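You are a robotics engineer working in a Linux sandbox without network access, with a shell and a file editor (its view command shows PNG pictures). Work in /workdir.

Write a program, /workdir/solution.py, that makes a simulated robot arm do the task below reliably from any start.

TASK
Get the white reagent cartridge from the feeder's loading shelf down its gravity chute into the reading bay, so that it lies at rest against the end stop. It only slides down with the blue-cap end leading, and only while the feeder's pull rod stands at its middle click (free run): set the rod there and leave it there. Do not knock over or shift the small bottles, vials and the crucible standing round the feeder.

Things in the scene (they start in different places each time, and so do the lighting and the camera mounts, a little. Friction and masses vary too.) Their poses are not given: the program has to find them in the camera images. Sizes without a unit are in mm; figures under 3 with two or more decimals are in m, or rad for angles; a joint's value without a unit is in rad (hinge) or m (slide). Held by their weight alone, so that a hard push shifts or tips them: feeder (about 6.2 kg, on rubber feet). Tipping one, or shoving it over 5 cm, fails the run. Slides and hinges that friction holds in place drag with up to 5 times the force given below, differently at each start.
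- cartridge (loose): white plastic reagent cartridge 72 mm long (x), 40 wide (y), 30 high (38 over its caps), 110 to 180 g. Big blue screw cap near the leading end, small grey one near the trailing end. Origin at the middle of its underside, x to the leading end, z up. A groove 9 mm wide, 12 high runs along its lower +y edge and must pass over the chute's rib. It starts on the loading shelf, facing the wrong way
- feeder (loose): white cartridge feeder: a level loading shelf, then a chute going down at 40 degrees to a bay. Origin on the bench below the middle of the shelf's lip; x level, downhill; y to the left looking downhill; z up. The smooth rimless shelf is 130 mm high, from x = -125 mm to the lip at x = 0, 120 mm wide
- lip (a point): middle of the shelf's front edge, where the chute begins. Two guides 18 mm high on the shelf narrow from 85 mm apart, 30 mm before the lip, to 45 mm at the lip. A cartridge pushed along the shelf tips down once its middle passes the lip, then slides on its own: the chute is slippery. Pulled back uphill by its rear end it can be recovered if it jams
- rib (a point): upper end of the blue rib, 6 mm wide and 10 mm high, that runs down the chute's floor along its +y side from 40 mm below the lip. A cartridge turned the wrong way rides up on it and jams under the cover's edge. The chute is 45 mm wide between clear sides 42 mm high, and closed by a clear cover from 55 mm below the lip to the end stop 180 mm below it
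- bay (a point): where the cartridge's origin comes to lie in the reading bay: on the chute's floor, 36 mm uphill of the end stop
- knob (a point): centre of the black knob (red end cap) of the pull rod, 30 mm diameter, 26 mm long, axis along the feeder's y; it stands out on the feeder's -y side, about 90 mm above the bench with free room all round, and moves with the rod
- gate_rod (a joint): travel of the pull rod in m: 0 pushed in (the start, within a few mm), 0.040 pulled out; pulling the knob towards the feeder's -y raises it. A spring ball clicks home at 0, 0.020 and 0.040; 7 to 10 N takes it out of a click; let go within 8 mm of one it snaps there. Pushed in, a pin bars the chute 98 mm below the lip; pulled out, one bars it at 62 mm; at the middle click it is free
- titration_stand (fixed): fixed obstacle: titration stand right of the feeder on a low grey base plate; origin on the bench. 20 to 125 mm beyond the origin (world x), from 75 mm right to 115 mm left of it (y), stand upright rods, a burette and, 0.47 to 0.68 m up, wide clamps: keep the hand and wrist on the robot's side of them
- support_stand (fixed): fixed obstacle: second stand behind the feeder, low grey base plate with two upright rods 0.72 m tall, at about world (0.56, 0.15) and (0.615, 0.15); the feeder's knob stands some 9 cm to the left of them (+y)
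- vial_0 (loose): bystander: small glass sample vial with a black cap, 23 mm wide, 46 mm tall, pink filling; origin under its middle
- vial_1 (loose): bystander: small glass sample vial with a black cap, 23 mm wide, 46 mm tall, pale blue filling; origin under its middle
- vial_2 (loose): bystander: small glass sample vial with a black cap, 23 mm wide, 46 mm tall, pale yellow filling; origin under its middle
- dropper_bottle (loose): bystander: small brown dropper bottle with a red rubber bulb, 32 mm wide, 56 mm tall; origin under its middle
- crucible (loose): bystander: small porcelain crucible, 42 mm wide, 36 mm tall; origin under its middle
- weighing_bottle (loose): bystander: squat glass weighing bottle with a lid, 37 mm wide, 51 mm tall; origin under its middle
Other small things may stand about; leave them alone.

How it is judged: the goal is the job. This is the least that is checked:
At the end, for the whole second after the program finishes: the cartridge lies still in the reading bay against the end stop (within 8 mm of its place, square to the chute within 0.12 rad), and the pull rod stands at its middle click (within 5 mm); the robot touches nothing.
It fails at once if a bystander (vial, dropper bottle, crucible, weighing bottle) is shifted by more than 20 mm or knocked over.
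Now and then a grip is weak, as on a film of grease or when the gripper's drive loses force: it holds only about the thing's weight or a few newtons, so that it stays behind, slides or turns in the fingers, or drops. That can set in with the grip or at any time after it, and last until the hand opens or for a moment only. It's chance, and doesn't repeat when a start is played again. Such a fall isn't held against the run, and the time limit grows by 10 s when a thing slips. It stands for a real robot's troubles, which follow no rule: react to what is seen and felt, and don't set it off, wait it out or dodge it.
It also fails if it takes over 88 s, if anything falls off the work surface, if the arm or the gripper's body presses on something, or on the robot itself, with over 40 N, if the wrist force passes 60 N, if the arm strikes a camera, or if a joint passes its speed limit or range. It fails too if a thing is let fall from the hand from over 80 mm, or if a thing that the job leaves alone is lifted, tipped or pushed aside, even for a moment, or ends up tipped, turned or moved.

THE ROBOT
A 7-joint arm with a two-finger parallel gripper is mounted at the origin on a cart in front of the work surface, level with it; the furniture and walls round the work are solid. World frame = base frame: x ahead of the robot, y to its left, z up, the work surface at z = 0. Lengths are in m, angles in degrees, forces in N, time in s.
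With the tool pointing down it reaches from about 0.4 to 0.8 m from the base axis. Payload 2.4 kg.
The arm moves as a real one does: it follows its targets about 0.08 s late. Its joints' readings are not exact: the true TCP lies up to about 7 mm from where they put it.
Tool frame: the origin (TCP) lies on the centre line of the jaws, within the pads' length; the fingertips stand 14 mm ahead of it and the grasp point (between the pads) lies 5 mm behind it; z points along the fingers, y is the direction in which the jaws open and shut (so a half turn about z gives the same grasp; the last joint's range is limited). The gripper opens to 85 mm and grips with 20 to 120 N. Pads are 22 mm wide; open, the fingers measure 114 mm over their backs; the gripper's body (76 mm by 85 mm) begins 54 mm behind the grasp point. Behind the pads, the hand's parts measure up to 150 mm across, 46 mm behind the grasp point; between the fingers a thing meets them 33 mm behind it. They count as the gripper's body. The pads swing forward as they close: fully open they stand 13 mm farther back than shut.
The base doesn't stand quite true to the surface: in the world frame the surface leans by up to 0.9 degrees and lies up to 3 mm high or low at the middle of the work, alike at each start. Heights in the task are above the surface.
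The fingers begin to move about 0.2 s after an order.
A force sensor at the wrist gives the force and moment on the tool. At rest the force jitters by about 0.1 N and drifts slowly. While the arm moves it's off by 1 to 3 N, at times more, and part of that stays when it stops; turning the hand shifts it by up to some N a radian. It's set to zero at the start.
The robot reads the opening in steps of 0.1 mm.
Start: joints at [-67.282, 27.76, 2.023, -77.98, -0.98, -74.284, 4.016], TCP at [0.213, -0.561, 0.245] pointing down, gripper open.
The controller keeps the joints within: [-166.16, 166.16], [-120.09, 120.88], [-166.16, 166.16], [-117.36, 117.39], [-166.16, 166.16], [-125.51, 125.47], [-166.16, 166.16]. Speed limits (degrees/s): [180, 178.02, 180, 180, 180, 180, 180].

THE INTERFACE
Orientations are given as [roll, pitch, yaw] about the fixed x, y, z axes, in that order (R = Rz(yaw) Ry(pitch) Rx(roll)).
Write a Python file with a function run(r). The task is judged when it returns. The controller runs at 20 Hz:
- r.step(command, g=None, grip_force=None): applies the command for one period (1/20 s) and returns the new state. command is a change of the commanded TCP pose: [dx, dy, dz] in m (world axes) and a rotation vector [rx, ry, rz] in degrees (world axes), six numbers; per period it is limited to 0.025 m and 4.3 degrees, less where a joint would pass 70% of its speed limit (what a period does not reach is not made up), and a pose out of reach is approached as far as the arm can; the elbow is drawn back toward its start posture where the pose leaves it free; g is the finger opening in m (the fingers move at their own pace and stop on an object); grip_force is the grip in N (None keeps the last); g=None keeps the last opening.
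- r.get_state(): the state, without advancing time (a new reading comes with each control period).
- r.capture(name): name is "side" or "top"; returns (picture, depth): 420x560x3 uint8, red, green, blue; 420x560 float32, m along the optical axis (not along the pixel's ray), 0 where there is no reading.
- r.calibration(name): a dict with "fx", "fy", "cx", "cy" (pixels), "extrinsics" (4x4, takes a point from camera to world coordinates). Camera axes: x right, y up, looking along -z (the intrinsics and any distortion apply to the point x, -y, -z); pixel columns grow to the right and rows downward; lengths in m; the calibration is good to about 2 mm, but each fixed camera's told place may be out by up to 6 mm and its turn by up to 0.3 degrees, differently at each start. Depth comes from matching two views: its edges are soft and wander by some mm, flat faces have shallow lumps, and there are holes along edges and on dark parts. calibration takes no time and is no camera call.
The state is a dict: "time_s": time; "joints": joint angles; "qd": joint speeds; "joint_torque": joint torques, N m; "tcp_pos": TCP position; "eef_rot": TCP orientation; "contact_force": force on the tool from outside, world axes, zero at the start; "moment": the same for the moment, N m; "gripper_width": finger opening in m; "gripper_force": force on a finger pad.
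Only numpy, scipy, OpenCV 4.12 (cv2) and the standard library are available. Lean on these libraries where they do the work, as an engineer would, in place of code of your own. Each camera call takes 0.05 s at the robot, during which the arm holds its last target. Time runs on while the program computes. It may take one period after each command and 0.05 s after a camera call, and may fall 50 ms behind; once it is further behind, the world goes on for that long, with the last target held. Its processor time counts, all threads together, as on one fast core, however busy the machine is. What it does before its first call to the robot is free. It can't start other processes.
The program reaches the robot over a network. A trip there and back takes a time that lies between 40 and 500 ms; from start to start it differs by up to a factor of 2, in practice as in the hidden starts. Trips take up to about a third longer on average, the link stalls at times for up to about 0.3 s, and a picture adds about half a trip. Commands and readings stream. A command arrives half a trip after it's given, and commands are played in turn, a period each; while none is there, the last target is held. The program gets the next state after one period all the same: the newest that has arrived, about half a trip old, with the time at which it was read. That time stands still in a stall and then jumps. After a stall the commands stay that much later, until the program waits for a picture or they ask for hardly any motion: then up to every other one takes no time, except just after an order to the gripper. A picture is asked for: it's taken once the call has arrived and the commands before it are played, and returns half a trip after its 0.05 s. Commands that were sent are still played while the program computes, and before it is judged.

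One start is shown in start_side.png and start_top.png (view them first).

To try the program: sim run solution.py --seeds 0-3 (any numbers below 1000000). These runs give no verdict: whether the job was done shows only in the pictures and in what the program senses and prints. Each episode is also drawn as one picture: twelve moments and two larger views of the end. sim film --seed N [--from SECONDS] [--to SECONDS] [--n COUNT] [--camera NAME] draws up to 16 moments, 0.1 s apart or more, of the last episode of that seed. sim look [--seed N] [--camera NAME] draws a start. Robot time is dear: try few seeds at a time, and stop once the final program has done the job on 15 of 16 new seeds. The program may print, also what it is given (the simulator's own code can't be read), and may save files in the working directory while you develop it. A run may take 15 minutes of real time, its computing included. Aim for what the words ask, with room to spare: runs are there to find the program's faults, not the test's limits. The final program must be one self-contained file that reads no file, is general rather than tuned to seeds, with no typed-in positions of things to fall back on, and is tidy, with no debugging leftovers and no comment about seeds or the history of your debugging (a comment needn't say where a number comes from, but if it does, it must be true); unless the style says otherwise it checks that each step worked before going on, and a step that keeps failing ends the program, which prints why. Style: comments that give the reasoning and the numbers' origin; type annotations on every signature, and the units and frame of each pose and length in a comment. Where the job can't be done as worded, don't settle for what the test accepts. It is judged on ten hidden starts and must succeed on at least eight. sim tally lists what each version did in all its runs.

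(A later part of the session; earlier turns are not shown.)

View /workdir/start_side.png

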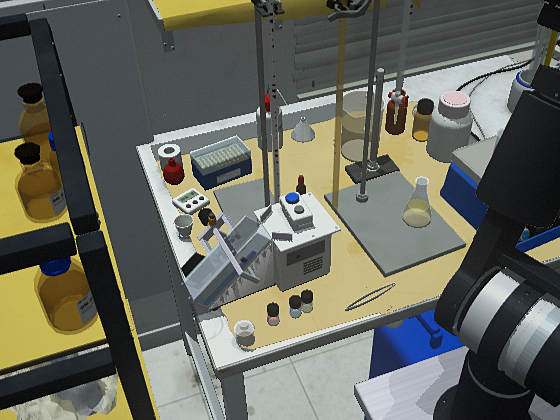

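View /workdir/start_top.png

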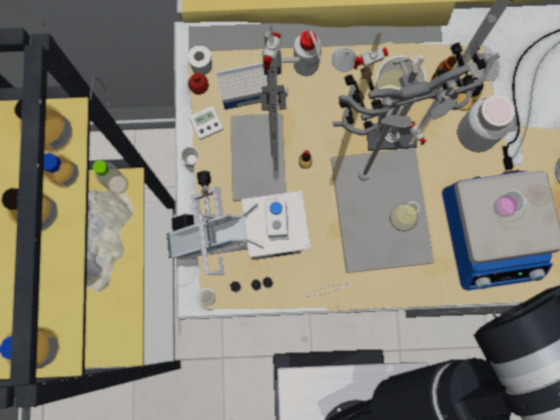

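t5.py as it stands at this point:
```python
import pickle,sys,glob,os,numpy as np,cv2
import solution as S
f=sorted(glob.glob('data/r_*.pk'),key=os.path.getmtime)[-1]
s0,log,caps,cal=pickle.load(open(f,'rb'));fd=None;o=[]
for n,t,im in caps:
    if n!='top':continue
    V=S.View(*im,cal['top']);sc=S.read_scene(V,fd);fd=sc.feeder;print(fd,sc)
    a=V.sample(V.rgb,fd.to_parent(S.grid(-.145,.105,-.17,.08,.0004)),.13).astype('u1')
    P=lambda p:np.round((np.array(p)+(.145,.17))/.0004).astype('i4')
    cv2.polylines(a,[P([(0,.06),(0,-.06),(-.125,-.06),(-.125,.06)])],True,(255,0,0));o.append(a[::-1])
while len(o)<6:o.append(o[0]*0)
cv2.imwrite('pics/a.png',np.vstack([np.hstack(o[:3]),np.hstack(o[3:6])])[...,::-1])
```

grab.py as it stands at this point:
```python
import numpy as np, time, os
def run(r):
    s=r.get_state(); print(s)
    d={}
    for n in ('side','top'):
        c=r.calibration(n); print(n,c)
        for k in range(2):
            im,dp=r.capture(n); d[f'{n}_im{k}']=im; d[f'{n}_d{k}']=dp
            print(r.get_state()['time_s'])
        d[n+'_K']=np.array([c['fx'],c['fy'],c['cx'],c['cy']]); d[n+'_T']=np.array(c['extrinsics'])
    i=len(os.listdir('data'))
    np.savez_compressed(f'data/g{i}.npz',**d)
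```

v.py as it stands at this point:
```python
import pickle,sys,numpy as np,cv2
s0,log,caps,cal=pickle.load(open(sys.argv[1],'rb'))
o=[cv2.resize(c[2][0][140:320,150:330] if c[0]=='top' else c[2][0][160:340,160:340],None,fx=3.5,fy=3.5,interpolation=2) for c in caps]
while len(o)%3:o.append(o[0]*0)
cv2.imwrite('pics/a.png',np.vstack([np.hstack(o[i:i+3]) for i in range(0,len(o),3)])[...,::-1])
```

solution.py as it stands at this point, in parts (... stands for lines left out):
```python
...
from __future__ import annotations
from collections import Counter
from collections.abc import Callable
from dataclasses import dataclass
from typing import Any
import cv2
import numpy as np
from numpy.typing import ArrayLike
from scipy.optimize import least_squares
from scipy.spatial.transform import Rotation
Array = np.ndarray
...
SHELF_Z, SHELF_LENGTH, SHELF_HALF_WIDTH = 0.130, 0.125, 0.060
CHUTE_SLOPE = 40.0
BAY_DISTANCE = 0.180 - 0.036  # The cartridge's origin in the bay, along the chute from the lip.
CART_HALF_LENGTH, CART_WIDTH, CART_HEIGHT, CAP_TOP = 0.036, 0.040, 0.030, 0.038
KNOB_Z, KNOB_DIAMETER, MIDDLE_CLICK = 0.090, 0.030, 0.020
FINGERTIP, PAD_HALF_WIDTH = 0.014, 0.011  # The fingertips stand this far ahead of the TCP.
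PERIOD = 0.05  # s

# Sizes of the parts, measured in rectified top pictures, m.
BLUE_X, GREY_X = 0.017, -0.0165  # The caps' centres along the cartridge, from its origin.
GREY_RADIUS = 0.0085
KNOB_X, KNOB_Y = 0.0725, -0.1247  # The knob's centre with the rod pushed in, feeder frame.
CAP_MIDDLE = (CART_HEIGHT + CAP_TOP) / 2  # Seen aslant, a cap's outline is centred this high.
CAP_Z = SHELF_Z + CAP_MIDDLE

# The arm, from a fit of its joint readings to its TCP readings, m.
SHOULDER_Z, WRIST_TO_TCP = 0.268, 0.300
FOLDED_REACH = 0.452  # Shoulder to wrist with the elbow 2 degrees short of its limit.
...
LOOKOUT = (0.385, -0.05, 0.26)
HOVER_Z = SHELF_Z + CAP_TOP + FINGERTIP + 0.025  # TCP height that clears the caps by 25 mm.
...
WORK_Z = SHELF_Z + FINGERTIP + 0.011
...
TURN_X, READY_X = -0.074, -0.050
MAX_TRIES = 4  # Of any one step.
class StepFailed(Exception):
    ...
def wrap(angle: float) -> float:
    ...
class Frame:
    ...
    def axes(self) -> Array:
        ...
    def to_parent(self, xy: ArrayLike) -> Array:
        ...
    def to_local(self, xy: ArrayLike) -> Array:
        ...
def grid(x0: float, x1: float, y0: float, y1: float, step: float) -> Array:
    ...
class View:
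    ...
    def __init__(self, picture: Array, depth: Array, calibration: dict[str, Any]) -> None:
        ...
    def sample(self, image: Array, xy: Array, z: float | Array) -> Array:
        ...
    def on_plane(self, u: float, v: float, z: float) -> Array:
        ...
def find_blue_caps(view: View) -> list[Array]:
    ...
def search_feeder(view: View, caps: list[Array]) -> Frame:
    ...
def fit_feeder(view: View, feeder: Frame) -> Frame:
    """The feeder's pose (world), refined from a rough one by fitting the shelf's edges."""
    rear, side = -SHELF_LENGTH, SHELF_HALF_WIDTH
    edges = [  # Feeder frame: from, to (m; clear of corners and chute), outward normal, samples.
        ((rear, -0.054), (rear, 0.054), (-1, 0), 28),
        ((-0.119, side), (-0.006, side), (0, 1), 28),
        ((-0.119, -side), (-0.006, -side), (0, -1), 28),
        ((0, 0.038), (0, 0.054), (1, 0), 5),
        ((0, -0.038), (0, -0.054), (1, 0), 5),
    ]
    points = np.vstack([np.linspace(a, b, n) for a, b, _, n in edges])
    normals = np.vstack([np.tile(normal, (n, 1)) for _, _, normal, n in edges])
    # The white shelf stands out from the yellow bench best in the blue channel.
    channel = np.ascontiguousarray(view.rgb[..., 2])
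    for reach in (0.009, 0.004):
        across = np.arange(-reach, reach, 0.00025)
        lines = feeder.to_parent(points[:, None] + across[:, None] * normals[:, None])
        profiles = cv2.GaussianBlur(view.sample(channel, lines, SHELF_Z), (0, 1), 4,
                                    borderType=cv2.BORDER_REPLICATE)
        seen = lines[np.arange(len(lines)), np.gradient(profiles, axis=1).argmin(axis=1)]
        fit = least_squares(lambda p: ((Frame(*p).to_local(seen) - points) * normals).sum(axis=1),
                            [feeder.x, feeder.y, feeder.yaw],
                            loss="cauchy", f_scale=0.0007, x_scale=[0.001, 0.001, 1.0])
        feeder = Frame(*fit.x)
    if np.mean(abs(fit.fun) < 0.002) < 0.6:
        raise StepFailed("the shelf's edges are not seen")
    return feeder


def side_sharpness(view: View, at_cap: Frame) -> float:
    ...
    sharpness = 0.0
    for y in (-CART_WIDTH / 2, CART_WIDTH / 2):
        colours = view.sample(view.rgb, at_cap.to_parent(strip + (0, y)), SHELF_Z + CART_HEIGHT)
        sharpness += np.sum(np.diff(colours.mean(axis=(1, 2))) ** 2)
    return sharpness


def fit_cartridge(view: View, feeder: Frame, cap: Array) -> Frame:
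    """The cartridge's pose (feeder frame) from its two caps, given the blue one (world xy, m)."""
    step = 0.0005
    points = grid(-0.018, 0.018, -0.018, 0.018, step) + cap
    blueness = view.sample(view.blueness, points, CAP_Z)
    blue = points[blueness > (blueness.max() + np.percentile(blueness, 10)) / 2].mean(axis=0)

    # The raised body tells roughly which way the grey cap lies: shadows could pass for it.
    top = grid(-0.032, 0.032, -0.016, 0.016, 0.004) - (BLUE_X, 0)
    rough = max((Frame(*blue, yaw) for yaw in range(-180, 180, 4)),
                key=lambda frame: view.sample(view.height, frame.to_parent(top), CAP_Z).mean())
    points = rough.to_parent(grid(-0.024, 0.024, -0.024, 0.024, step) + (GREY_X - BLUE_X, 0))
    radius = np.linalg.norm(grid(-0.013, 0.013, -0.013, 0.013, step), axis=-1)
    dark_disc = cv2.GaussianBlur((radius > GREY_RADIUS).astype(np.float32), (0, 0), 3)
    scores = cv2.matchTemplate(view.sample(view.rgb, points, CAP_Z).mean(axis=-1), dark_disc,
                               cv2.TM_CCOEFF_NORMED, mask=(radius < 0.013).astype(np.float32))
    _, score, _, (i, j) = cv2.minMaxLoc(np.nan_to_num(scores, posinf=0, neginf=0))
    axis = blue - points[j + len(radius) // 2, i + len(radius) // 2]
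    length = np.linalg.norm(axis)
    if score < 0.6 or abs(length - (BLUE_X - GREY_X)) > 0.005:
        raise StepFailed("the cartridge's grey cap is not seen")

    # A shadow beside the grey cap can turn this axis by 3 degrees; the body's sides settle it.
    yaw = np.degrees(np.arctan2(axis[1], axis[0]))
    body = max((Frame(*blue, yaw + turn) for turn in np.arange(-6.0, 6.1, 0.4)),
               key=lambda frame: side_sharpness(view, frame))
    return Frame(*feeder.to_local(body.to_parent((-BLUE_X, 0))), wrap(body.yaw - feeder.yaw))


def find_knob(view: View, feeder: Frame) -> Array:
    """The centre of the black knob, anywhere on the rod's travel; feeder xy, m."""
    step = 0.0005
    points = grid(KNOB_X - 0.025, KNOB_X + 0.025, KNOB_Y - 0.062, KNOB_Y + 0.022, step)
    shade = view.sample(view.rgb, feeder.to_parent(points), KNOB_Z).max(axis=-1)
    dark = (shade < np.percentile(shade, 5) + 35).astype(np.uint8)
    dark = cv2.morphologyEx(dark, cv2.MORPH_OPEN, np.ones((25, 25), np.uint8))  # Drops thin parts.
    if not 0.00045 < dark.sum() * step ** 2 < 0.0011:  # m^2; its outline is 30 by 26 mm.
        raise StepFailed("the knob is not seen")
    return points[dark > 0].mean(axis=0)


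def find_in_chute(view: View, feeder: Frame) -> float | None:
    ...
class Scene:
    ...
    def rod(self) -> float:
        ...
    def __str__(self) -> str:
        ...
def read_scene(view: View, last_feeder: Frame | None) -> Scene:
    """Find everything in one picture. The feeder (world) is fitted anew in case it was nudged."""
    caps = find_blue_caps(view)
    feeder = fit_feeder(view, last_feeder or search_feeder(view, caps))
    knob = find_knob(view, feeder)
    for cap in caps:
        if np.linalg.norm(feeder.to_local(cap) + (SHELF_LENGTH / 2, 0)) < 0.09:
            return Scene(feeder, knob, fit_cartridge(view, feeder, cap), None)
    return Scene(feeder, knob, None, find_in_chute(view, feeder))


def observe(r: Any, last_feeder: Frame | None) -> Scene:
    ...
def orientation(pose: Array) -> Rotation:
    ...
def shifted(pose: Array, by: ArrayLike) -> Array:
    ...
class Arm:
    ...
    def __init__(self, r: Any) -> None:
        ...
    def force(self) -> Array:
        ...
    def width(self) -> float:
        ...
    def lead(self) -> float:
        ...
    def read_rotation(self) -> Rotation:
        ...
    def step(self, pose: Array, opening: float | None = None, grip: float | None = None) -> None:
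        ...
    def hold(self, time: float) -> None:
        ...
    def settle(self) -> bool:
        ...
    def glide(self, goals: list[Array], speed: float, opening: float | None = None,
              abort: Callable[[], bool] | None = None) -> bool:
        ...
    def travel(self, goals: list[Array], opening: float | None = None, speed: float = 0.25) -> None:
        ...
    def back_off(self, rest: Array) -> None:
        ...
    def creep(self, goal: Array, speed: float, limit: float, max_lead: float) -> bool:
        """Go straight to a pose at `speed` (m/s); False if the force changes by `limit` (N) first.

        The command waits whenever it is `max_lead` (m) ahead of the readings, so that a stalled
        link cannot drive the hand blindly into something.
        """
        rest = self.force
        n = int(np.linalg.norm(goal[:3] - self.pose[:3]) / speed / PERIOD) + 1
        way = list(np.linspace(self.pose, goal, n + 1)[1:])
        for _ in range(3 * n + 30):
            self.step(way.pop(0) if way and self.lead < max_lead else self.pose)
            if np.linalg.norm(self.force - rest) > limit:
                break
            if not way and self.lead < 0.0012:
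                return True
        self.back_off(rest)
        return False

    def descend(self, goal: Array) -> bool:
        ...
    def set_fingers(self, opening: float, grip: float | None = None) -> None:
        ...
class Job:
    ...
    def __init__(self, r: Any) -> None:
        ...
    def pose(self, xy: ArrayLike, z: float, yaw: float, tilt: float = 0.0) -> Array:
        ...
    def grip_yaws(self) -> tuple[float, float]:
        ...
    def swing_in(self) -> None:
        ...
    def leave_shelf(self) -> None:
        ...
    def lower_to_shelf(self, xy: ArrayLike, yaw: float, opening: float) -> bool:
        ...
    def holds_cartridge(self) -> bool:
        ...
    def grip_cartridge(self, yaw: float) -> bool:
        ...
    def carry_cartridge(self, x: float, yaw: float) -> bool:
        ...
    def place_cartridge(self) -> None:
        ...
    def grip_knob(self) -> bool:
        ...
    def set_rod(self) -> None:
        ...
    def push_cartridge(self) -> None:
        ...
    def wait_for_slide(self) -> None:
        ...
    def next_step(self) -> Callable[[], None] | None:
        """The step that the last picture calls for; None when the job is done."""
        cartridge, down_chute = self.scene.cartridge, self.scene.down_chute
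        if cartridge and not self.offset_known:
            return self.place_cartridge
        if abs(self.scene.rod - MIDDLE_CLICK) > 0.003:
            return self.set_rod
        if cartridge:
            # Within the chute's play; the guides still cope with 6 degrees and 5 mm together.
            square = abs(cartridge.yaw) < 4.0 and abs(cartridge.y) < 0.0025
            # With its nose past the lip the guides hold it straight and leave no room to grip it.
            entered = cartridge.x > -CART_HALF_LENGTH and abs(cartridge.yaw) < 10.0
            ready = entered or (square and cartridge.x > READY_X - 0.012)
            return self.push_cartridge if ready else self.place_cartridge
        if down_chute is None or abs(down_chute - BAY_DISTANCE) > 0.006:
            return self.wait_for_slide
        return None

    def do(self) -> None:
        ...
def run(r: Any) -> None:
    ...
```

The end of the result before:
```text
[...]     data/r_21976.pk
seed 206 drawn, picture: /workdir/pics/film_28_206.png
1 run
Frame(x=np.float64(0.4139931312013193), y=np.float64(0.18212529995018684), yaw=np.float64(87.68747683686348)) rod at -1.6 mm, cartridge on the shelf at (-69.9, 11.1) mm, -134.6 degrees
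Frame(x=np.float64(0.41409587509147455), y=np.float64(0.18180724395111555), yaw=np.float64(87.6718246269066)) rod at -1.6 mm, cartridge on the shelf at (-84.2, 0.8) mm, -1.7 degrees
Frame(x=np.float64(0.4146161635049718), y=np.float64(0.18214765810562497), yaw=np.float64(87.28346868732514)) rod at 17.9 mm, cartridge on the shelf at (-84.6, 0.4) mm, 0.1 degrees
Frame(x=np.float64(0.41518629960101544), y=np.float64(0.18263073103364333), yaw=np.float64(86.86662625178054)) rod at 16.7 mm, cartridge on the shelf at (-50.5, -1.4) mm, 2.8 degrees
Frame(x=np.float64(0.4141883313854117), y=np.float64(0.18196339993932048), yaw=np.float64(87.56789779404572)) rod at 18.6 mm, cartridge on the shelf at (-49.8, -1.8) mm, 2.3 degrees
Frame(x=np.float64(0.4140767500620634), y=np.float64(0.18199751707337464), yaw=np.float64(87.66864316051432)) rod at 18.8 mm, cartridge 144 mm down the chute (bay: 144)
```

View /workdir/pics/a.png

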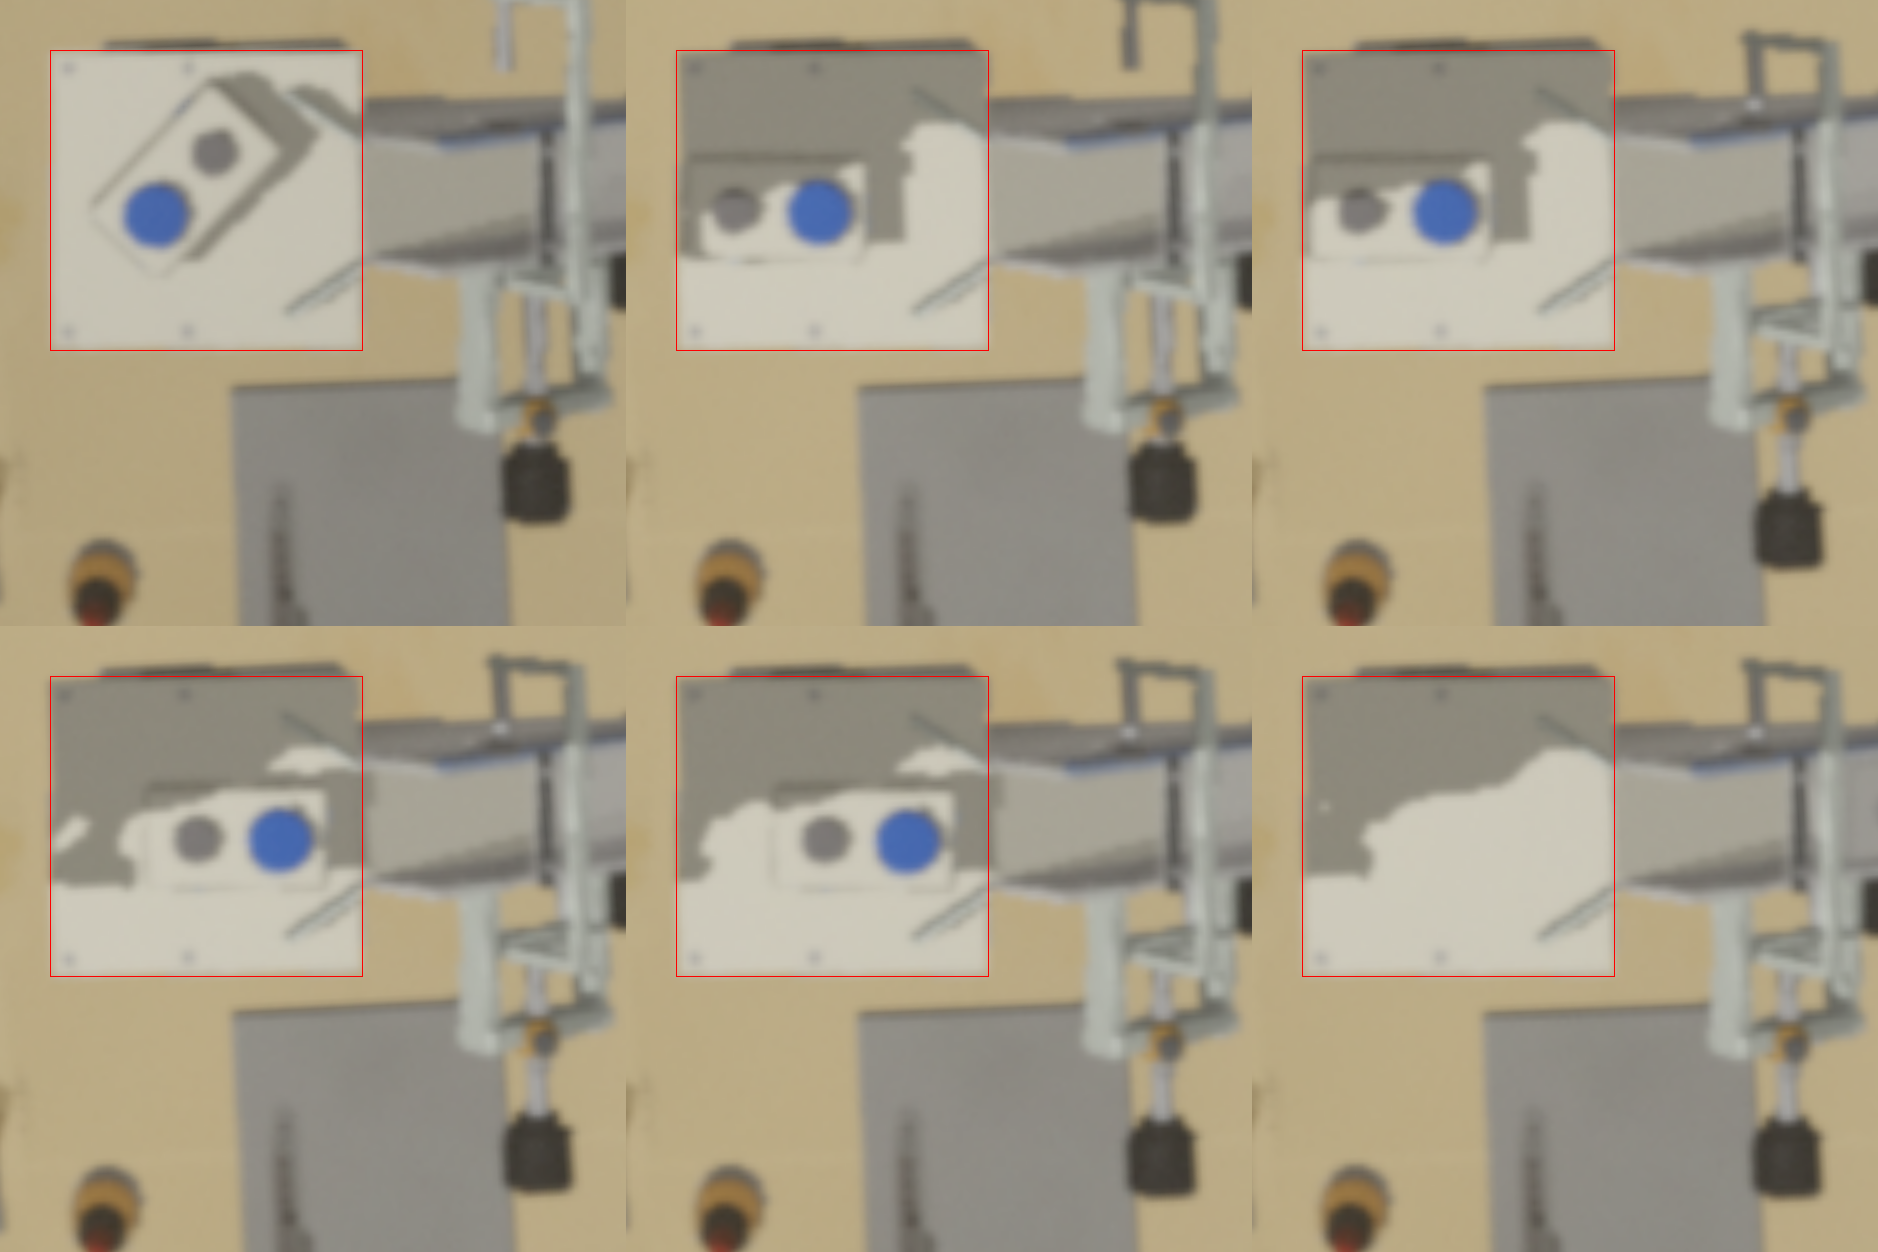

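```bash
cd /workdir; python3 - <<'E'
s=open('solution.py').read()
a='''    # The white shelf stands out from the yellow bench best in the blue channel.
    channel = np.ascontiguousarray(view.rgb[..., 2])
'''
assert a in s
s=s.replace(a,'''    # Blue plus blueness falls from the white shelf to the yellow bench even if the arm shades the
    # shelf, and also to the grey stand plate and to the feeder's dark side.
    channel = view.rgb[..., 2] + view.blueness
''')
open('solution.py','w').write(s)
E
cat > t6.py <<'E'
import pickle,sys,glob,os,numpy as np,cv2
from solution import *
np.set_printoptions(suppress=True,linewidth=170,precision=1)
E=[]
for f in sorted(glob.glob('data/r_*.pk'),key=os.path.getmtime)[::-1]:
  s0,log,caps,cal=pickle.load(open(f,'rb'));fd=None;print(f)
  for n,t,im in caps:
    if n!='top':continue
    V=View(*im,cal['top']);sc=read_scene(V,fd);fd=sc.feeder;c=sc.cartridge;o=[]
    if c:
      blue=fd.to_parent(c.to_parent((BLUE_X,0)))
      cells=grid(-.044,.044,-.028,.028,.002);w=np.where((abs(cells[...,0])<.036)&(abs(cells[...,1])<.02),1.,-1.)
      top=grid(-0.032, 0.032, -0.016, 0.016, 0.004) - (BLUE_X, 0)
      ys=np.arange(-15,15.1,.5)
      H=np.clip(V.height,np.median(V.sample(V.height,fd.to_parent(grid(-.12,-.005,-.055,.055,.005)),.13)),1)
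      w-=w.mean()
      a=max(ys,key=lambda y:(V.sample(H,Frame(*blue,fd.yaw+c.yaw+y).to_parent(cells-(BLUE_X,0)),.16)*w).sum())
      b=max(ys,key=lambda y:V.sample(V.height,Frame(*blue,fd.yaw+c.yaw+y).to_parent(top),CAP_Z).mean())
      o=[a,b];E.append(o)
    print('  ',np.array([fd.x*1e3,fd.y*1e3,fd.yaw]),sc,np.array(o))
print(np.mean(E,0),np.std(E,0),np.abs(E).max(0))
E
python3 t6.py | sed 's/cartridge on the shelf at//'
```

```text
data/r_21976.pk
   [414.  182.   87.7] rod at -1.6 mm,  (-69.8, 11.0) mm, -134.5 degrees [5. 3.]
   [414.6 182.4  87.4] rod at -2.4 mm,  (-84.8, 0.8) mm, -1.4 degrees [2.  8.5]
   [414.7 182.8  87.1] rod at 17.4 mm,  (-85.2, 0.2) mm, 0.3 degrees [ -1.  -13.5]
   [415.  182.8  87. ] rod at 17.2 mm,  (-50.6, -1.5) mm, 2.7 degrees [-4.  -6.5]
   [414.7 182.7  87.2] rod at 17.6 mm,  (-50.6, -1.7) mm, 2.7 degrees [-6.5 -8.5]
   [414.8 182.8  87.1] rod at 17.3 mm, cartridge 143 mm down the chute (bay: 144) []
data/r_20137.pk
   [427.8 206.8  84.8] rod at -1.1 mm,  (-66.2, 10.2) mm, -99.8 degrees [5.5 4.5]
   [427.8 206.6  84.9] rod at -1.1 mm,  (-89.5, -0.6) mm, -0.9 degrees [-2.  -6.5]
   [427.9 206.5  84.8] rod at 19.7 mm,  (-89.4, -0.6) mm, -1.1 degrees [ 1. -5.]
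   [427.9 206.7  84.8] rod at 19.7 mm,  (-49.8, -1.4) mm, 2.0 degrees [-1.5 -2. ]
   [427.9 206.9  84.9] rod at 19.8 mm, cartridge 143 mm down the chute (bay: 144) []
data/r_21675.pk
   [442.7 179.3  87.3] rod at 0.1 mm,  (-66.3, -15.4) mm, -123.4 degrees [3.5 3. ]
   [442.8 179.4  87.3] rod at 0.0 mm,  (-80.7, 1.3) mm, -81.2 degrees [ 1.5 -2. ]
   [442.7 179.3  87.3] rod at 0.1 mm,  (-81.6, -2.8) mm, -0.4 degrees [ -1.  -13.5]
   [442.7 179.3  87.3] rod at 19.6 mm,  (-81.6, -2.7) mm, -0.6 degrees [-4. -7.]
   [442.8 179.3  87.3] rod at 19.6 mm,  (-49.8, -1.5) mm, 3.4 degrees [-2.5 -5.5]
   [442.7 179.3  87.3] rod at 19.6 mm,  (-49.9, -1.5) mm, 3.9 degrees [-1. -4.]
   [442.8 179.4  87.3] rod at 19.8 mm, cartridge 145 mm down the chute (bay: 144) []
data/r_20897.pk
   [441.8 210.5  87.7] rod at 0.7 mm,  (-77.2, -4.2) mm, -149.1 degrees [-1. -3.]
   [442.3 211.2  87.3] rod at -0.3 mm,  (-84.2, -1.0) mm, -0.7 degrees [ 2. -1.]
   [442.4 211.1  87.3] rod at 19.4 mm,  (-84.1, -1.1) mm, -0.3 degrees [ 0. -5.]
   [442.4 211.2  87.3] rod at 19.4 mm,  (-50.1, -5.3) mm, -5.2 degrees [ 3. -1.]
   [442.3 211.2  87.3] rod at 19.4 mm, cartridge 142 mm down the chute (bay: 144) []
data/r_23441.pk
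   [433.  195.3  92. ] rod at -0.1 mm,  (-65.8, -10.1) mm, -108.2 degrees [3. 3.]
   [432.9 195.3  92. ] rod at 0.0 mm,  (-73.1, 4.2) mm, -1.1 degrees [ 0.5 -3. ]
   [433.  195.3  92. ] rod at 19.3 mm,  (-73.1, 4.3) mm, -1.1 degrees [ 1.5 -1. ]
   [433.  195.3  92. ] rod at 19.1 mm,  (-49.9, 4.6) mm, 6.5 degrees [ 0.  -3.5]
   [433.  195.3  92. ] rod at 19.3 mm, cartridge 143 mm down the chute (bay: 144) []
data/r_21864.pk
   [429.7 186.5  85.3] rod at 0.5 mm,  (-69.1, 6.2) mm, -148.2 degrees [1.5 0. ]
   [429.7 186.6  85.3] rod at 0.4 mm,  (-84.1, -6.7) mm, -0.9 degrees [ 2. -2.]
   [429.7 186.6  85.3] rod at 20.3 mm,  (-84.2, -6.6) mm, -1.1 degrees [-2.5 -5. ]
   [429.7 186.5  85.3] rod at 20.3 mm,  (-49.5, -0.4) mm, -0.1 degrees [ 2. -2.]
   [429.8 186.6  85.3] rod at 20.4 mm, cartridge 145 mm down the chute (bay: 144) []
data/r_23387.pk
   [426.2 202.9  86.9] rod at 0.9 mm,  (-64.7, 4.0) mm, -48.0 degrees [-2.  -4.5]
   [426.2 202.9  86.9] rod at 0.9 mm,  (-78.9, -2.4) mm, -1.4 degrees [-1.  -3.5]
   [426.2 202.9  86.9] rod at 19.9 mm,  (-78.9, -2.4) mm, -1.4 degrees [-1.  -3.5]
   [426.2 203.   86.9] rod at 20.1 mm,  (-49.4, -0.7) mm, 0.5 degrees [ 1.5 -2.5]
   [426.3 203.   86.9] rod at 19.8 mm, cartridge 144 mm down the chute (bay: 144) []
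data/r_23223.pk
   [429.3 225.1  95.1] rod at -0.5 mm,  (-73.0, -2.7) mm, -102.7 degrees [1.5 0. ]
   [429.2 225.1  95.2] rod at -0.5 mm,  (-68.5, 2.2) mm, -1.1 degrees [2.5 1. ]
   [429.3 225.1  95.1] rod at 19.8 mm,  (-68.6, 2.4) mm, -1.5 degrees [1. 0.]
   [429.3 225.1  95.1] rod at 19.7 mm,  (-49.6, -0.9) mm, 1.2 degrees [ 2. -2.]
   [429.3 225.2  95.2] rod at 20.1 mm, cartridge 144 mm down the chute (bay: 144) []
data/r_23248.pk
   [441.8 183.6  84.2] rod at 0.0 mm,  (-65.2, 11.6) mm, -60.4 degrees [7. 5.]
   [441.7 183.5  84.3] rod at 0.3 mm,  (-79.2, -5.1) mm, -1.8 degrees [-4.5 -7.5]
   [441.7 183.5  84.2] rod at 20.2 mm,  (-79.2, -5.0) mm, -1.7 degrees [-3.  -7.5]
   [441.6 183.6  84.2] rod at 20.2 mm,  (-49.4, -0.9) mm, 0.2 degrees [ 0.5 -2. ]
   [441.7 183.6  84.2] rod at 20.2 mm, cartridge 145 mm down the chute (bay: 144) []
[ 0.3 -2.7] [2.8 4.5] [ 7.  13.5]
```

```bash
cd /workdir; cp solution.py prev.py; python3 - <<'E'
s=open('solution.py').read()
def rep(a,b):
    global s
    assert a in s,a
    s=s.replace(a,b)
a=s.index("def fit_cartridge(");b=s.index("def find_knob(")
s=s[:a]+'''def fit_cartridge(view: View, feeder: Frame, cap: Array) -> Frame:
    """The cartridge's pose (feeder frame), given roughly its blue cap (world xy, m)."""
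    points = grid(-0.018, 0.018, -0.018, 0.018, 0.0005) + cap
    blueness = view.sample(view.blueness, points, CAP_Z)
    blue = points[blueness > (blueness.max() + np.percentile(blueness, 10)) / 2].mean(axis=0)

    # Depth tells, to some 7 degrees and whatever the shadows, how the body lies round the cap.
    # Anything lower than the shelf counts as shelf, so that its edges do not attract the outline.
    shelf = grid(-0.120, -0.005, -0.055, 0.055, 0.005)
    level = np.median(view.sample(view.height, feeder.to_parent(shelf), SHELF_Z))
    relief = np.maximum(view.height, level)
    cells = grid(-0.044, 0.044, -0.028, 0.028, 0.002)  # Cartridge frame: its top and an 8 mm rim.
    on_top = (abs(cells) < (CART_HALF_LENGTH, CART_WIDTH / 2)).all(axis=-1)

    def stands_out(at_cap: Frame) -> float:
        heights = view.sample(relief, at_cap.to_parent(cells - (BLUE_X, 0)), SHELF_Z + CART_HEIGHT)
        return heights[on_top].mean() - heights[~on_top].mean()

    rough = max((Frame(*blue, yaw) for yaw in range(-180, 180, 3)), key=stands_out)
    if stands_out(rough) < 0.008:
        raise StepFailed("no cartridge is seen under the blue cap")
    body = max((Frame(*blue, rough.yaw + turn) for turn in np.arange(-10.0, 10.1, 0.5)),
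               key=lambda at_cap: side_sharpness(view, at_cap))
    return Frame(*feeder.to_local(body.to_parent((-BLUE_X, 0))), wrap(body.yaw - feeder.yaw))


'''+s[b:]
rep('''BLUE_X, GREY_X = 0.017, -0.0165  # The caps' centres along the cartridge, from its origin.
GREY_RADIUS = 0.0085
''','''BLUE_X = 0.017  # The blue cap's centre along the cartridge, from its origin.
''')
rep('''    """Find everything in one picture. The feeder (world) is fitted anew in case it was nudged."""''','''    """Find everything in one picture, given the feeder's pose (world) if it is already known."""''')
rep('''    knob = find_knob(view, feeder)
''','''    # The first fit, made with the arm far off, is the best: the arm's shadow can bias a later one
    # by 1 mm and 1 degree. So a new fit is taken only if it shows that the feeder was nudged.
    if (last_feeder and abs(feeder.yaw - last_feeder.yaw) < 1.5
            and np.linalg.norm(last_feeder.to_local((feeder.x, feeder.y))) < 0.002):
        feeder = last_feeder
    knob = find_knob(view, feeder)
''')
rep('''        if abs(self.scene.rod - MIDDLE_CLICK) > 0.003:
''','''        # The reading is good to 2 mm, and a rod let go within 8 mm of a click has snapped into it.
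        if abs(self.scene.rod - MIDDLE_CLICK) > 0.005:
''')
rep("if not way and self.lead < 0.0012:","if not way and self.lead < max_lead / 3:")
rep("abs(cartridge.yaw) < 4.0 and","abs(cartridge.yaw) < 5.0 and")
rep("# Within the chute's play; the guides still cope with 6 degrees and 5 mm together.","# The guides still cope with 6 degrees and 5 mm together.")
open('solution.py','w').write(s)
E
cat > t6.py <<'E'
import pickle,sys,glob,os,numpy as np,cv2,time
import solution as S, prev as P
for f in sorted(glob.glob('data/r_*.pk'),key=os.path.getmtime)[::-1]:
  s0,log,caps,cal=pickle.load(open(f,'rb'));fd=None;o=[]
  for n,t,im in caps:
    if n!='top':continue
    V=S.View(*im,cal['top']);sc=S.read_scene(V,fd);fd=sc.feeder;c=sc.cartridge
    if c:
      p=P.fit_cartridge(V,fd,fd.to_parent(c.to_parent((.017,0))));o.append(f'{sc.rod*1e3:.1f}|{c.y*1e3:.1f},{c.yaw:.1f}/{p.yaw:.1f}')
    else:o.append(f'{sc.rod*1e3:.1f}|{sc.down_chute:.3f}')
  print(f,*o,sep='   ')
for i in range(6):
  d=np.load(f'data/g{i}.npz');cal=dict(zip(('fx','fy','cx','cy'),d['top_K']),extrinsics=d['top_T'])
  print([round(float(M.read_scene(S.View(d[f'top_im{k}'],d[f'top_d{k}'],cal),None).cartridge.yaw),1) for k in(0,1) for M in (S,P)])
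E
python3 t6.py; sed 's/    if stands_out(rough) < 0.008:/    print("so",round(stands_out(rough)*1e3,1))\n&/' solution.py > /tmp/solution.py; cp t6.py prev.py /tmp/; python3 /tmp/t6.py | grep ^so | cut -d' ' -f2 | sort -n | sed -n '1p;$p'
```

```text
data/r_21976.pk   -1.6|11.0,-134.7/-134.5   -1.6|0.5,-1.2/-1.7   18.9|0.4,-0.7/-0.7   18.9|-2.0,2.3/2.1   18.8|-2.0,2.3/2.2   18.8|0.144
data/r_20137.pk   -1.1|10.2,-99.8/-99.8   -1.1|-0.7,-0.8/-0.8   19.8|-0.7,-0.8/-1.1   19.8|-1.5,2.2/2.0   19.8|0.143
data/r_21675.pk   0.1|-15.4,-123.3/-123.4   0.1|1.4,-81.3/-81.2   0.1|-2.8,-0.3/-0.4   19.6|-2.8,-0.3/-0.6   19.6|-1.4,3.2/3.4   19.6|-1.4,3.7/3.9   19.8|0.145
data/r_20897.pk   0.7|-4.2,-149.2/-149.1   0.7|-1.0,-0.7/-1.1   20.4|-1.0,-0.7/-0.7   20.4|-5.6,-5.2/-5.2   20.4|0.143
data/r_23441.pk   -0.1|-10.2,-108.5/-108.2   -0.1|4.3,-1.0/-1.1   19.1|4.3,-1.0/-1.1   19.1|4.6,6.5/6.5   19.3|0.143
data/r_21864.pk   0.5|6.1,-148.3/-148.2   0.4|-6.7,-0.8/-0.9   20.4|-6.7,-0.8/-0.7   20.3|-0.3,-0.3/-0.1   20.4|0.145
data/r_23387.pk   0.9|4.0,-47.9/-48.0   0.9|-2.4,-1.4/-1.4   19.9|-2.4,-1.4/-1.4   19.9|-0.7,0.6/0.5   20.1|0.144
data/r_23223.pk   -0.5|-2.7,-102.6/-102.7   -0.6|2.3,-1.1/-1.0   19.7|2.3,-1.1/-1.0   19.7|-0.8,0.9/1.2   19.9|0.144
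data/r_23248.pk   0.0|11.6,-60.2/-60.4   0.0|-5.1,-1.7/-1.7   20.2|-4.9,-1.7/-1.7   20.2|-0.9,0.3/0.2   20.1|0.145
[-60.3, -60.2, -60.2, -60.2]
[-102.6, -102.7, -102.7, -102.7]
[-47.9, -47.9, -47.9, -48.0]
[-148.3, -148.2, -148.3, -148.2]
[-108.5, -108.3, -108.5, -108.3]
[-149.2, -149.3, -149.2, -149.1]
18.9
24.6
```

```bash
cd /workdir; awk 'length>100{print FILENAME":"FNR": "length}' solution.py; grep -n -i "grey" solution.py; sim run solution.py --seeds 300-307 > o1.txt; grep -v drawn o1.txt | sed 's/cartridge on the shelf at//; s/(forces.*limit)//' | grep -v printed
```

```text
185:    # shelf, and also to the grey stand plate and to the feeder's dark side.
265:    if contrast.max() < 5.0:  # Grey levels: the cap gives 7 or more, the empty chute up to 3.5.
seed 300: ran (44.09 s, 0.17 s of it while the program computed)
  peaks : {'wrist_N': 15.73, 'joint_speed': 0.62}
    At the start: rod at -0.1 mm,  (-65.7, 9.4) mm, -64.6 degrees.
    After place_cartridge (12 s): rod at 0.2 mm,  (-77.7, -0.1) mm, -0.1 degrees.
    After set_rod (25 s): rod at 20.0 mm,  (-77.7, -0.1) mm, -0.1 degrees.
    After place_cartridge (34 s): rod at 19.9 mm,  (-52.7, -0.8) mm, -0.1 degrees.
    After push_cartridge (43 s): rod at 19.9 mm, cartridge 145 mm down the chute (bay: 144).
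    Done: the cartridge is in the bay and the rod at its middle click.
seed 301: ran (45.29 s, 0.18 s of it while the program computed)
  peaks : {'wrist_N': 17.91, 'joint_speed': 0.63}
    At the start: rod at -0.6 mm,  (-64.3, 6.7) mm, -150.1 degrees.
    After place_cartridge (13 s): rod at -0.7 mm,  (-95.7, 2.8) mm, -1.1 degrees.
    After set_rod (26 s): rod at 19.8 mm,  (-95.6, 2.4) mm, -1.1 degrees.
    After place_cartridge (35 s): rod at 19.6 mm,  (-49.9, -0.4) mm, -0.6 degrees.
    After push_cartridge (44 s): rod at 19.7 mm, cartridge 144 mm down the chute (bay: 144).
    Done: the cartridge is in the bay and the rod at its middle click.
seed 302: ran (48.64 s, 0.18 s of it while the program computed)
  peaks : {'wrist_N': 19.07, 'joint_speed': 0.63}
    At the start: rod at 0.7 mm,  (-77.8, 11.0) mm, -129.8 degrees.
    After place_cartridge (16 s): rod at 0.7 mm,  (-93.3, -7.9) mm, -1.3 degrees.
    After set_rod (29 s): rod at 19.4 mm,  (-93.4, -7.9) mm, -1.3 degrees.
    After place_cartridge (38 s): rod at 19.4 mm,  (-50.1, -0.0) mm, -0.3 degrees.
    After push_cartridge (47 s): rod at 20.0 mm, cartridge 144 mm down the chute (bay: 144).
    Done: the cartridge is in the bay and the rod at its middle click.
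seed 303: ran (45.45 s, 0.19 s of it while the program computed)
  peaks : {'wrist_N': 16.33, 'joint_speed': 0.62}
    At the start: rod at -0.4 mm,  (-65.0, -12.0) mm, -46.7 degrees.
    After place_cartridge (13 s): rod at -0.4 mm,  (-82.3, -8.3) mm, -0.7 degrees.
    After set_rod (26 s): rod at 19.4 mm,  (-82.4, -8.4) mm, -0.7 degrees.
    After place_cartridge (35 s): rod at 19.5 mm,  (-49.8, -0.6) mm, 0.3 degrees.
    After push_cartridge (44 s): rod at 19.4 mm, cartridge 144 mm down the chute (bay: 144).
    Done: the cartridge is in the bay and the rod at its middle click.
seed 304: ran (48.86 s, 0.13 s of it while the program computed)
  peaks : {'wrist_N': 16.82, 'joint_speed': 0.53}
    At the start: rod at 0.1 mm,  (-74.8, 8.1) mm, -154.2 degrees.
    After place_cartridge (16 s): rod at 0.1 mm,  (-70.8, -0.7) mm, -0.2 degrees.
    After set_rod (29 s): rod at 20.0 mm,  (-70.8, -0.7) mm, -0.2 degrees.
    After place_cartridge (38 s): rod at 20.0 mm,  (-49.8, 0.2) mm, -0.2 degrees.
    After push_cartridge (47 s): rod at 20.0 mm, cartridge 145 mm down the chute (bay: 144).
    Done: the cartridge is in the bay and the rod at its middle click.
seed 305: ran (46.73 s, 0.14 s of it while the program computed)
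  peaks : {'wrist_N': 18.84, 'joint_speed': 0.55}
    At the start: rod at 0.5 mm,  (-76.3, 2.6) mm, -88.7 degrees.
    After place_cartridge (13 s): rod at 0.5 mm,  (-75.0, -3.1) mm, -0.2 degrees.
    After set_rod (27 s): rod at 20.5 mm,  (-75.0, -2.9) mm, -0.7 degrees.
    After place_cartridge (36 s): rod at 20.3 mm,  (-49.8, 0.6) mm, -2.2 degrees.
    After push_cartridge (45 s): rod at 20.5 mm, cartridge 145 mm down the chute (bay: 144).
    Done: the cartridge is in the bay and the rod at its middle click.
seed 306: ran (48.07 s, 0.2 s of it while the program computed)
  peaks : {'wrist_N': 15.76, 'joint_speed': 0.59}
    At the start: rod at -0.6 mm,  (-63.0, 10.2) mm, -151.6 degrees.
    After place_cartridge (15 s): rod at -0.6 mm,  (-81.5, -3.3) mm, -1.1 degrees.
    After set_rod (29 s): rod at 19.3 mm,  (-81.5, -3.4) mm, -0.6 degrees.
    After place_cartridge (38 s): rod at 19.3 mm,  (-49.8, -0.5) mm, 0.4 degrees.
    After push_cartridge (46 s): rod at 19.3 mm, cartridge 144 mm down the chute (bay: 144).
    Done: the cartridge is in the bay and the rod at its middle click.
seed 307: ran (45.64 s, 0.23 s of it while the program computed)
  peaks : {'wrist_N': 15.72, 'joint_speed': 0.55}
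    At the start: rod at 0.3 mm,  (-75.2, -11.7) mm, -46.9 degrees.
    After place_cartridge (13 s): rod at 0.2 mm,  (-74.9, -3.9) mm, -0.9 degrees.
    After set_rod (26 s): rod at 20.2 mm,  (-74.8, -3.9) mm, -0.9 degrees.
    After place_cartridge (35 s): rod at 20.2 mm,  (-49.8, -0.7) mm, 0.1 degrees.
    After push_cartridge (44 s): rod at 20.4 mm, cartridge 144 mm down the chute (bay: 144).
    Done: the cartridge is in the bay and the rod at its middle click.
8 run
```

```bash
cd /workdir; sim run solution.py --seeds 308-315 > o2.txt; grep -v drawn o2.txt | sed 's/cartridge on the shelf at//; s/(forces.*limit)//' | grep -v printed; sim tally | tail -25; cat > m.py <<'E'
import cv2,glob,numpy as np
o=[]
for s in range(300,316):
    im=cv2.imread(glob.glob(f'pics/film_*_{s}.png')[0])[675:]
    t=cv2.resize(np.hstack([im[140:345,165:375],im[170:375,760:970]]),None,fx=1.15,fy=1.15,interpolation=2);cv2.putText(t,str(s),(3,16),0,.6,(0,0,255),2);o.append(t)
cv2.imwrite('pics/a.png',np.vstack([np.hstack(o[i:i+4]) for i in range(0,16,4)]))
E
python3 m.py
```

View /workdir/pics/a.png

```text
seed 308: ran (45.68 s, 0.28 s of it while the program computed)
  peaks : {'wrist_N': 15.55, 'joint_speed': 0.59}
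    At the start: rod at -0.4 mm,  (-77.3, -11.0) mm, -112.7 degrees.
    After place_cartridge (14 s): rod at -0.2 mm,  (-80.8, 0.6) mm, -0.7 degrees.
    After set_rod (27 s): rod at 20.1 mm,  (-80.8, 0.7) mm, -0.7 degrees.
    After place_cartridge (36 s): rod at 20.1 mm,  (-49.7, -0.2) mm, -0.2 degrees.
    After push_cartridge (44 s): rod at 20.1 mm, cartridge 144 mm down the chute (bay: 144).
    Done: the cartridge is in the bay and the rod at its middle click.
seed 309: ran (46.29 s, 0.3 s of it while the program computed)
  peaks : {'wrist_N': 17.59, 'joint_speed': 0.59}
    At the start: rod at 0.7 mm,  (-69.1, 6.4) mm, -125.1 degrees.
    After place_cartridge (13 s): rod at 0.7 mm,  (-96.8, -13.3) mm, 0.4 degrees.
    After set_rod (26 s): rod at 19.6 mm,  (-96.9, -13.7) mm, 0.4 degrees.
    After place_cartridge (36 s): rod at 19.5 mm,  (-49.6, -0.0) mm, -0.1 degrees.
    After push_cartridge (45 s): rod at 20.2 mm, cartridge 145 mm down the chute (bay: 144).
    Done: the cartridge is in the bay and the rod at its middle click.
seed 310: ran (48.07 s, 0.33 s of it while the program computed)
  peaks : {'wrist_N': 18.96, 'joint_speed': 0.53}
    At the start: rod at 0.7 mm,  (-73.5, -8.7) mm, -66.2 degrees.
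    After place_cartridge (15 s): rod at 0.4 mm,  (-80.1, -3.6) mm, -1.7 degrees.
    After set_rod (28 s): rod at 21.1 mm,  (-80.1, -3.7) mm, -1.2 degrees.
    After place_cartridge (38 s): rod at 21.2 mm,  (-49.5, -0.1) mm, -0.7 degrees.
    After push_cartridge (46 s): rod at 21.2 mm, cartridge 145 mm down the chute (bay: 144).
    Done: the cartridge is in the bay and the rod at its middle click.
seed 311: ran (47.41 s, 0.38 s of it while the program computed)
  peaks : {'wrist_N': 16.85, 'joint_speed': 0.58}
    At the start: rod at -0.8 mm,  (-75.4, 8.4) mm, -144.7 degrees.
    After place_cartridge (14 s): rod at -0.6 mm,  (-81.8, -9.7) mm, 1.3 degrees.
    After set_rod (27 s): rod at 19.3 mm,  (-81.8, -9.8) mm, 1.8 degrees.
    After place_cartridge (37 s): rod at 19.3 mm,  (-49.9, 0.3) mm, -1.2 degrees.
    After push_cartridge (46 s): rod at 19.3 mm, cartridge 147 mm down the chute (bay: 144).
    Done: the cartridge is in the bay and the rod at its middle click.
seed 312: ran (45.95 s, 0.15 s of it while the program computed)
  peaks : {'wrist_N': 16.29, 'joint_speed': 0.61}
    At the start: rod at 0.1 mm,  (-63.9, 13.6) mm, -39.4 degrees.
    After place_cartridge (14 s): rod at 0.1 mm,  (-74.1, 3.9) mm, 0.1 degrees.
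    After set_rod (27 s): rod at 19.8 mm,  (-74.2, 3.8) mm, 0.1 degrees.
    After place_cartridge (36 s): rod at 19.6 mm,  (-49.9, -0.9) mm, -0.4 degrees.
    After push_cartridge (44 s): rod at 19.8 mm, cartridge 144 mm down the chute (bay: 144).
    Done: the cartridge is in the bay and the rod at its middle click.
seed 313: ran (44.15 s, 0.15 s of it while the program computed)
  peaks : {'wrist_N': 18.37, 'joint_speed': 0.58}
    At the start: rod at 0.8 mm,  (-68.4, -6.0) mm, -65.6 degrees.
    After place_cartridge (12 s): rod at 0.7 mm,  (-76.6, -4.7) mm, -0.1 degrees.
    After set_rod (25 s): rod at 20.4 mm,  (-76.6, -4.5) mm, -0.6 degrees.
    After place_cartridge (34 s): rod at 20.3 mm,  (-49.7, -0.2) mm, 0.4 degrees.
    After push_cartridge (43 s): rod at 20.6 mm, cartridge 145 mm down the chute (bay: 144).
    Done: the cartridge is in the bay and the rod at its middle click.
seed 314: ran (45.37 s, 0.16 s of it while the program computed)
  peaks : {'wrist_N': 18.0, 'joint_speed': 0.62}
    At the start: rod at 0.6 mm,  (-68.4, 6.2) mm, -140.5 degrees.
    After place_cartridge (13 s): rod at 0.6 mm,  (-84.3, -0.5) mm, -2.5 degrees.
    After set_rod (26 s): rod at 19.5 mm,  (-84.4, -0.6) mm, -2.5 degrees.
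    After place_cartridge (35 s): rod at 19.5 mm,  (-49.6, -0.3) mm, -0.0 degrees.
    After push_cartridge (44 s): rod at 19.5 mm, cartridge 144 mm down the chute (bay: 144).
    Done: the cartridge is in the bay and the rod at its middle click.
seed 315: ran (45.68 s, 0.23 s of it while the program computed)
  peaks : {'wrist_N': 18.93, 'joint_speed': 0.54}
    At the start: rod at 1.5 mm,  (-62.3, 5.5) mm, -58.2 degrees.
    After place_cartridge (13 s): rod at 1.5 mm,  (-76.1, 3.5) mm, -1.2 degrees.
    After set_rod (26 s): rod at 20.1 mm,  (-76.1, 3.4) mm, -1.2 degrees.
    After place_cartridge (35 s): rod at 20.1 mm,  (-49.6, -0.8) mm, 0.8 degrees.
    After push_cartridge (44 s): rod at 20.1 mm, cartridge 145 mm down the chute (bay: 144).
    Done: the cartridge is in the bay and the rod at its middle click.
8 run
version 1, grab.py: 6 runs, on seeds 0-5; peak wrist force 0 N, highest fall 0 mm, largest shift of a thing to be left alone 0 mm
version 2, ex.py: 1 runs, on seeds 0; peak wrist force 1 N, highest fall 0 mm, largest shift of a thing to be left alone 0 mm
version 3, dev.py: 1 runs, on seeds 0; peak wrist force 14 N, highest fall 22 mm, largest shift of a thing to be left alone 0 mm
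version 4, dev.py: 3 runs, on seeds 1-3; peak wrist force 41 N, highest fall 24 mm, largest shift of a thing to be left alone 0 mm
version 5, dev.py: 1 runs, on seeds 4; peak wrist force 19 N, highest fall 21 mm, largest shift of a thing to be left alone 0 mm
version 6, dev.py: 1 runs, on seeds 5; peak wrist force 19 N, highest fall 24 mm, largest shift of a thing to be left alone 0 mm
version 7, dev.py: 1 runs, on seeds 6; peak wrist force 18 N, highest fall 26 mm, largest shift of a thing to be left alone 0 mm
version 8, solution.py: 4 runs, on seeds 100-103; peak wrist force 20 N, highest fall 24 mm, largest shift of a thing to be left alone 0 mm
version 9, dev.py: 1 runs, on seeds 100; peak wrist force 17 N, highest fall 21 mm, largest shift of a thing to be left alone 0 mm
version 10, solution.py: 8 runs, on seeds 200-207; peak wrist force 19 N, highest fall 26 mm, largest shift of a thing to be left alone 0 mm
version 11, dev.py: 1 runs, on seeds 206; peak wrist force 16 N, highest fall 22 mm, largest shift of a thing to be left alone 0 mm
version 12, solution.py as it stands: 16 runs, on seeds 300-315; peak wrist force 19 N, highest fall 27 mm, largest shift of a thing to be left alone 0 mm
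```

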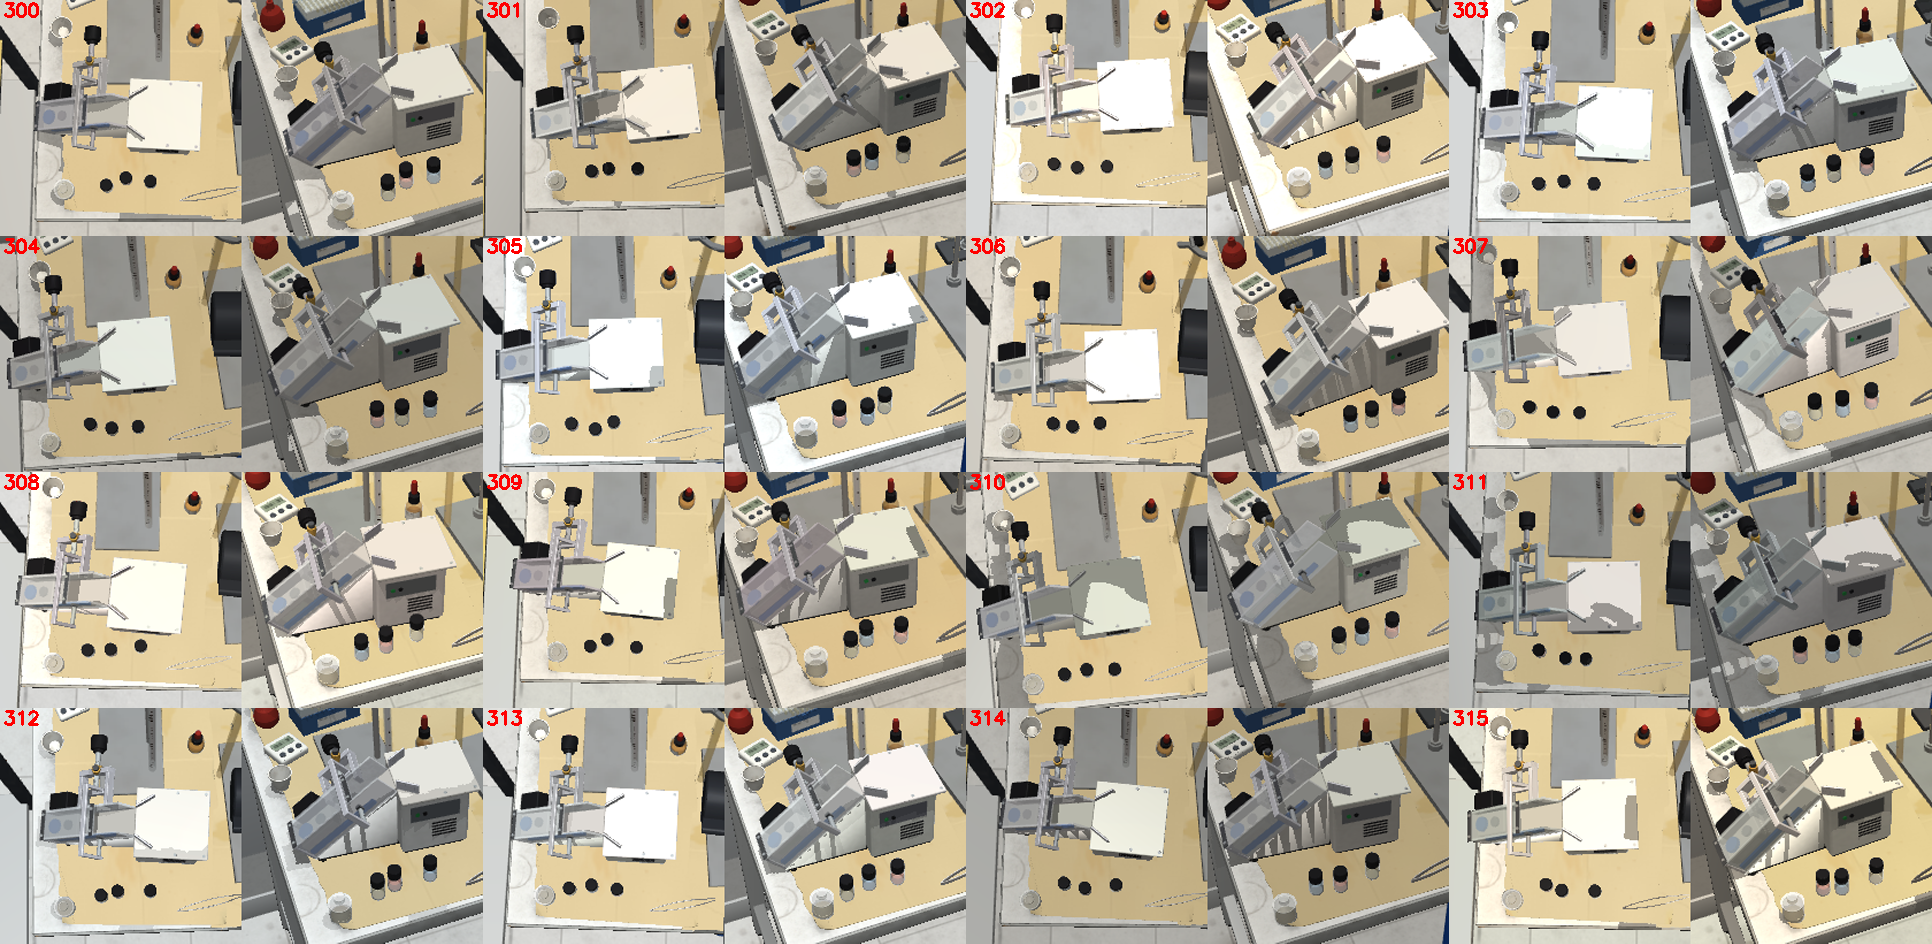

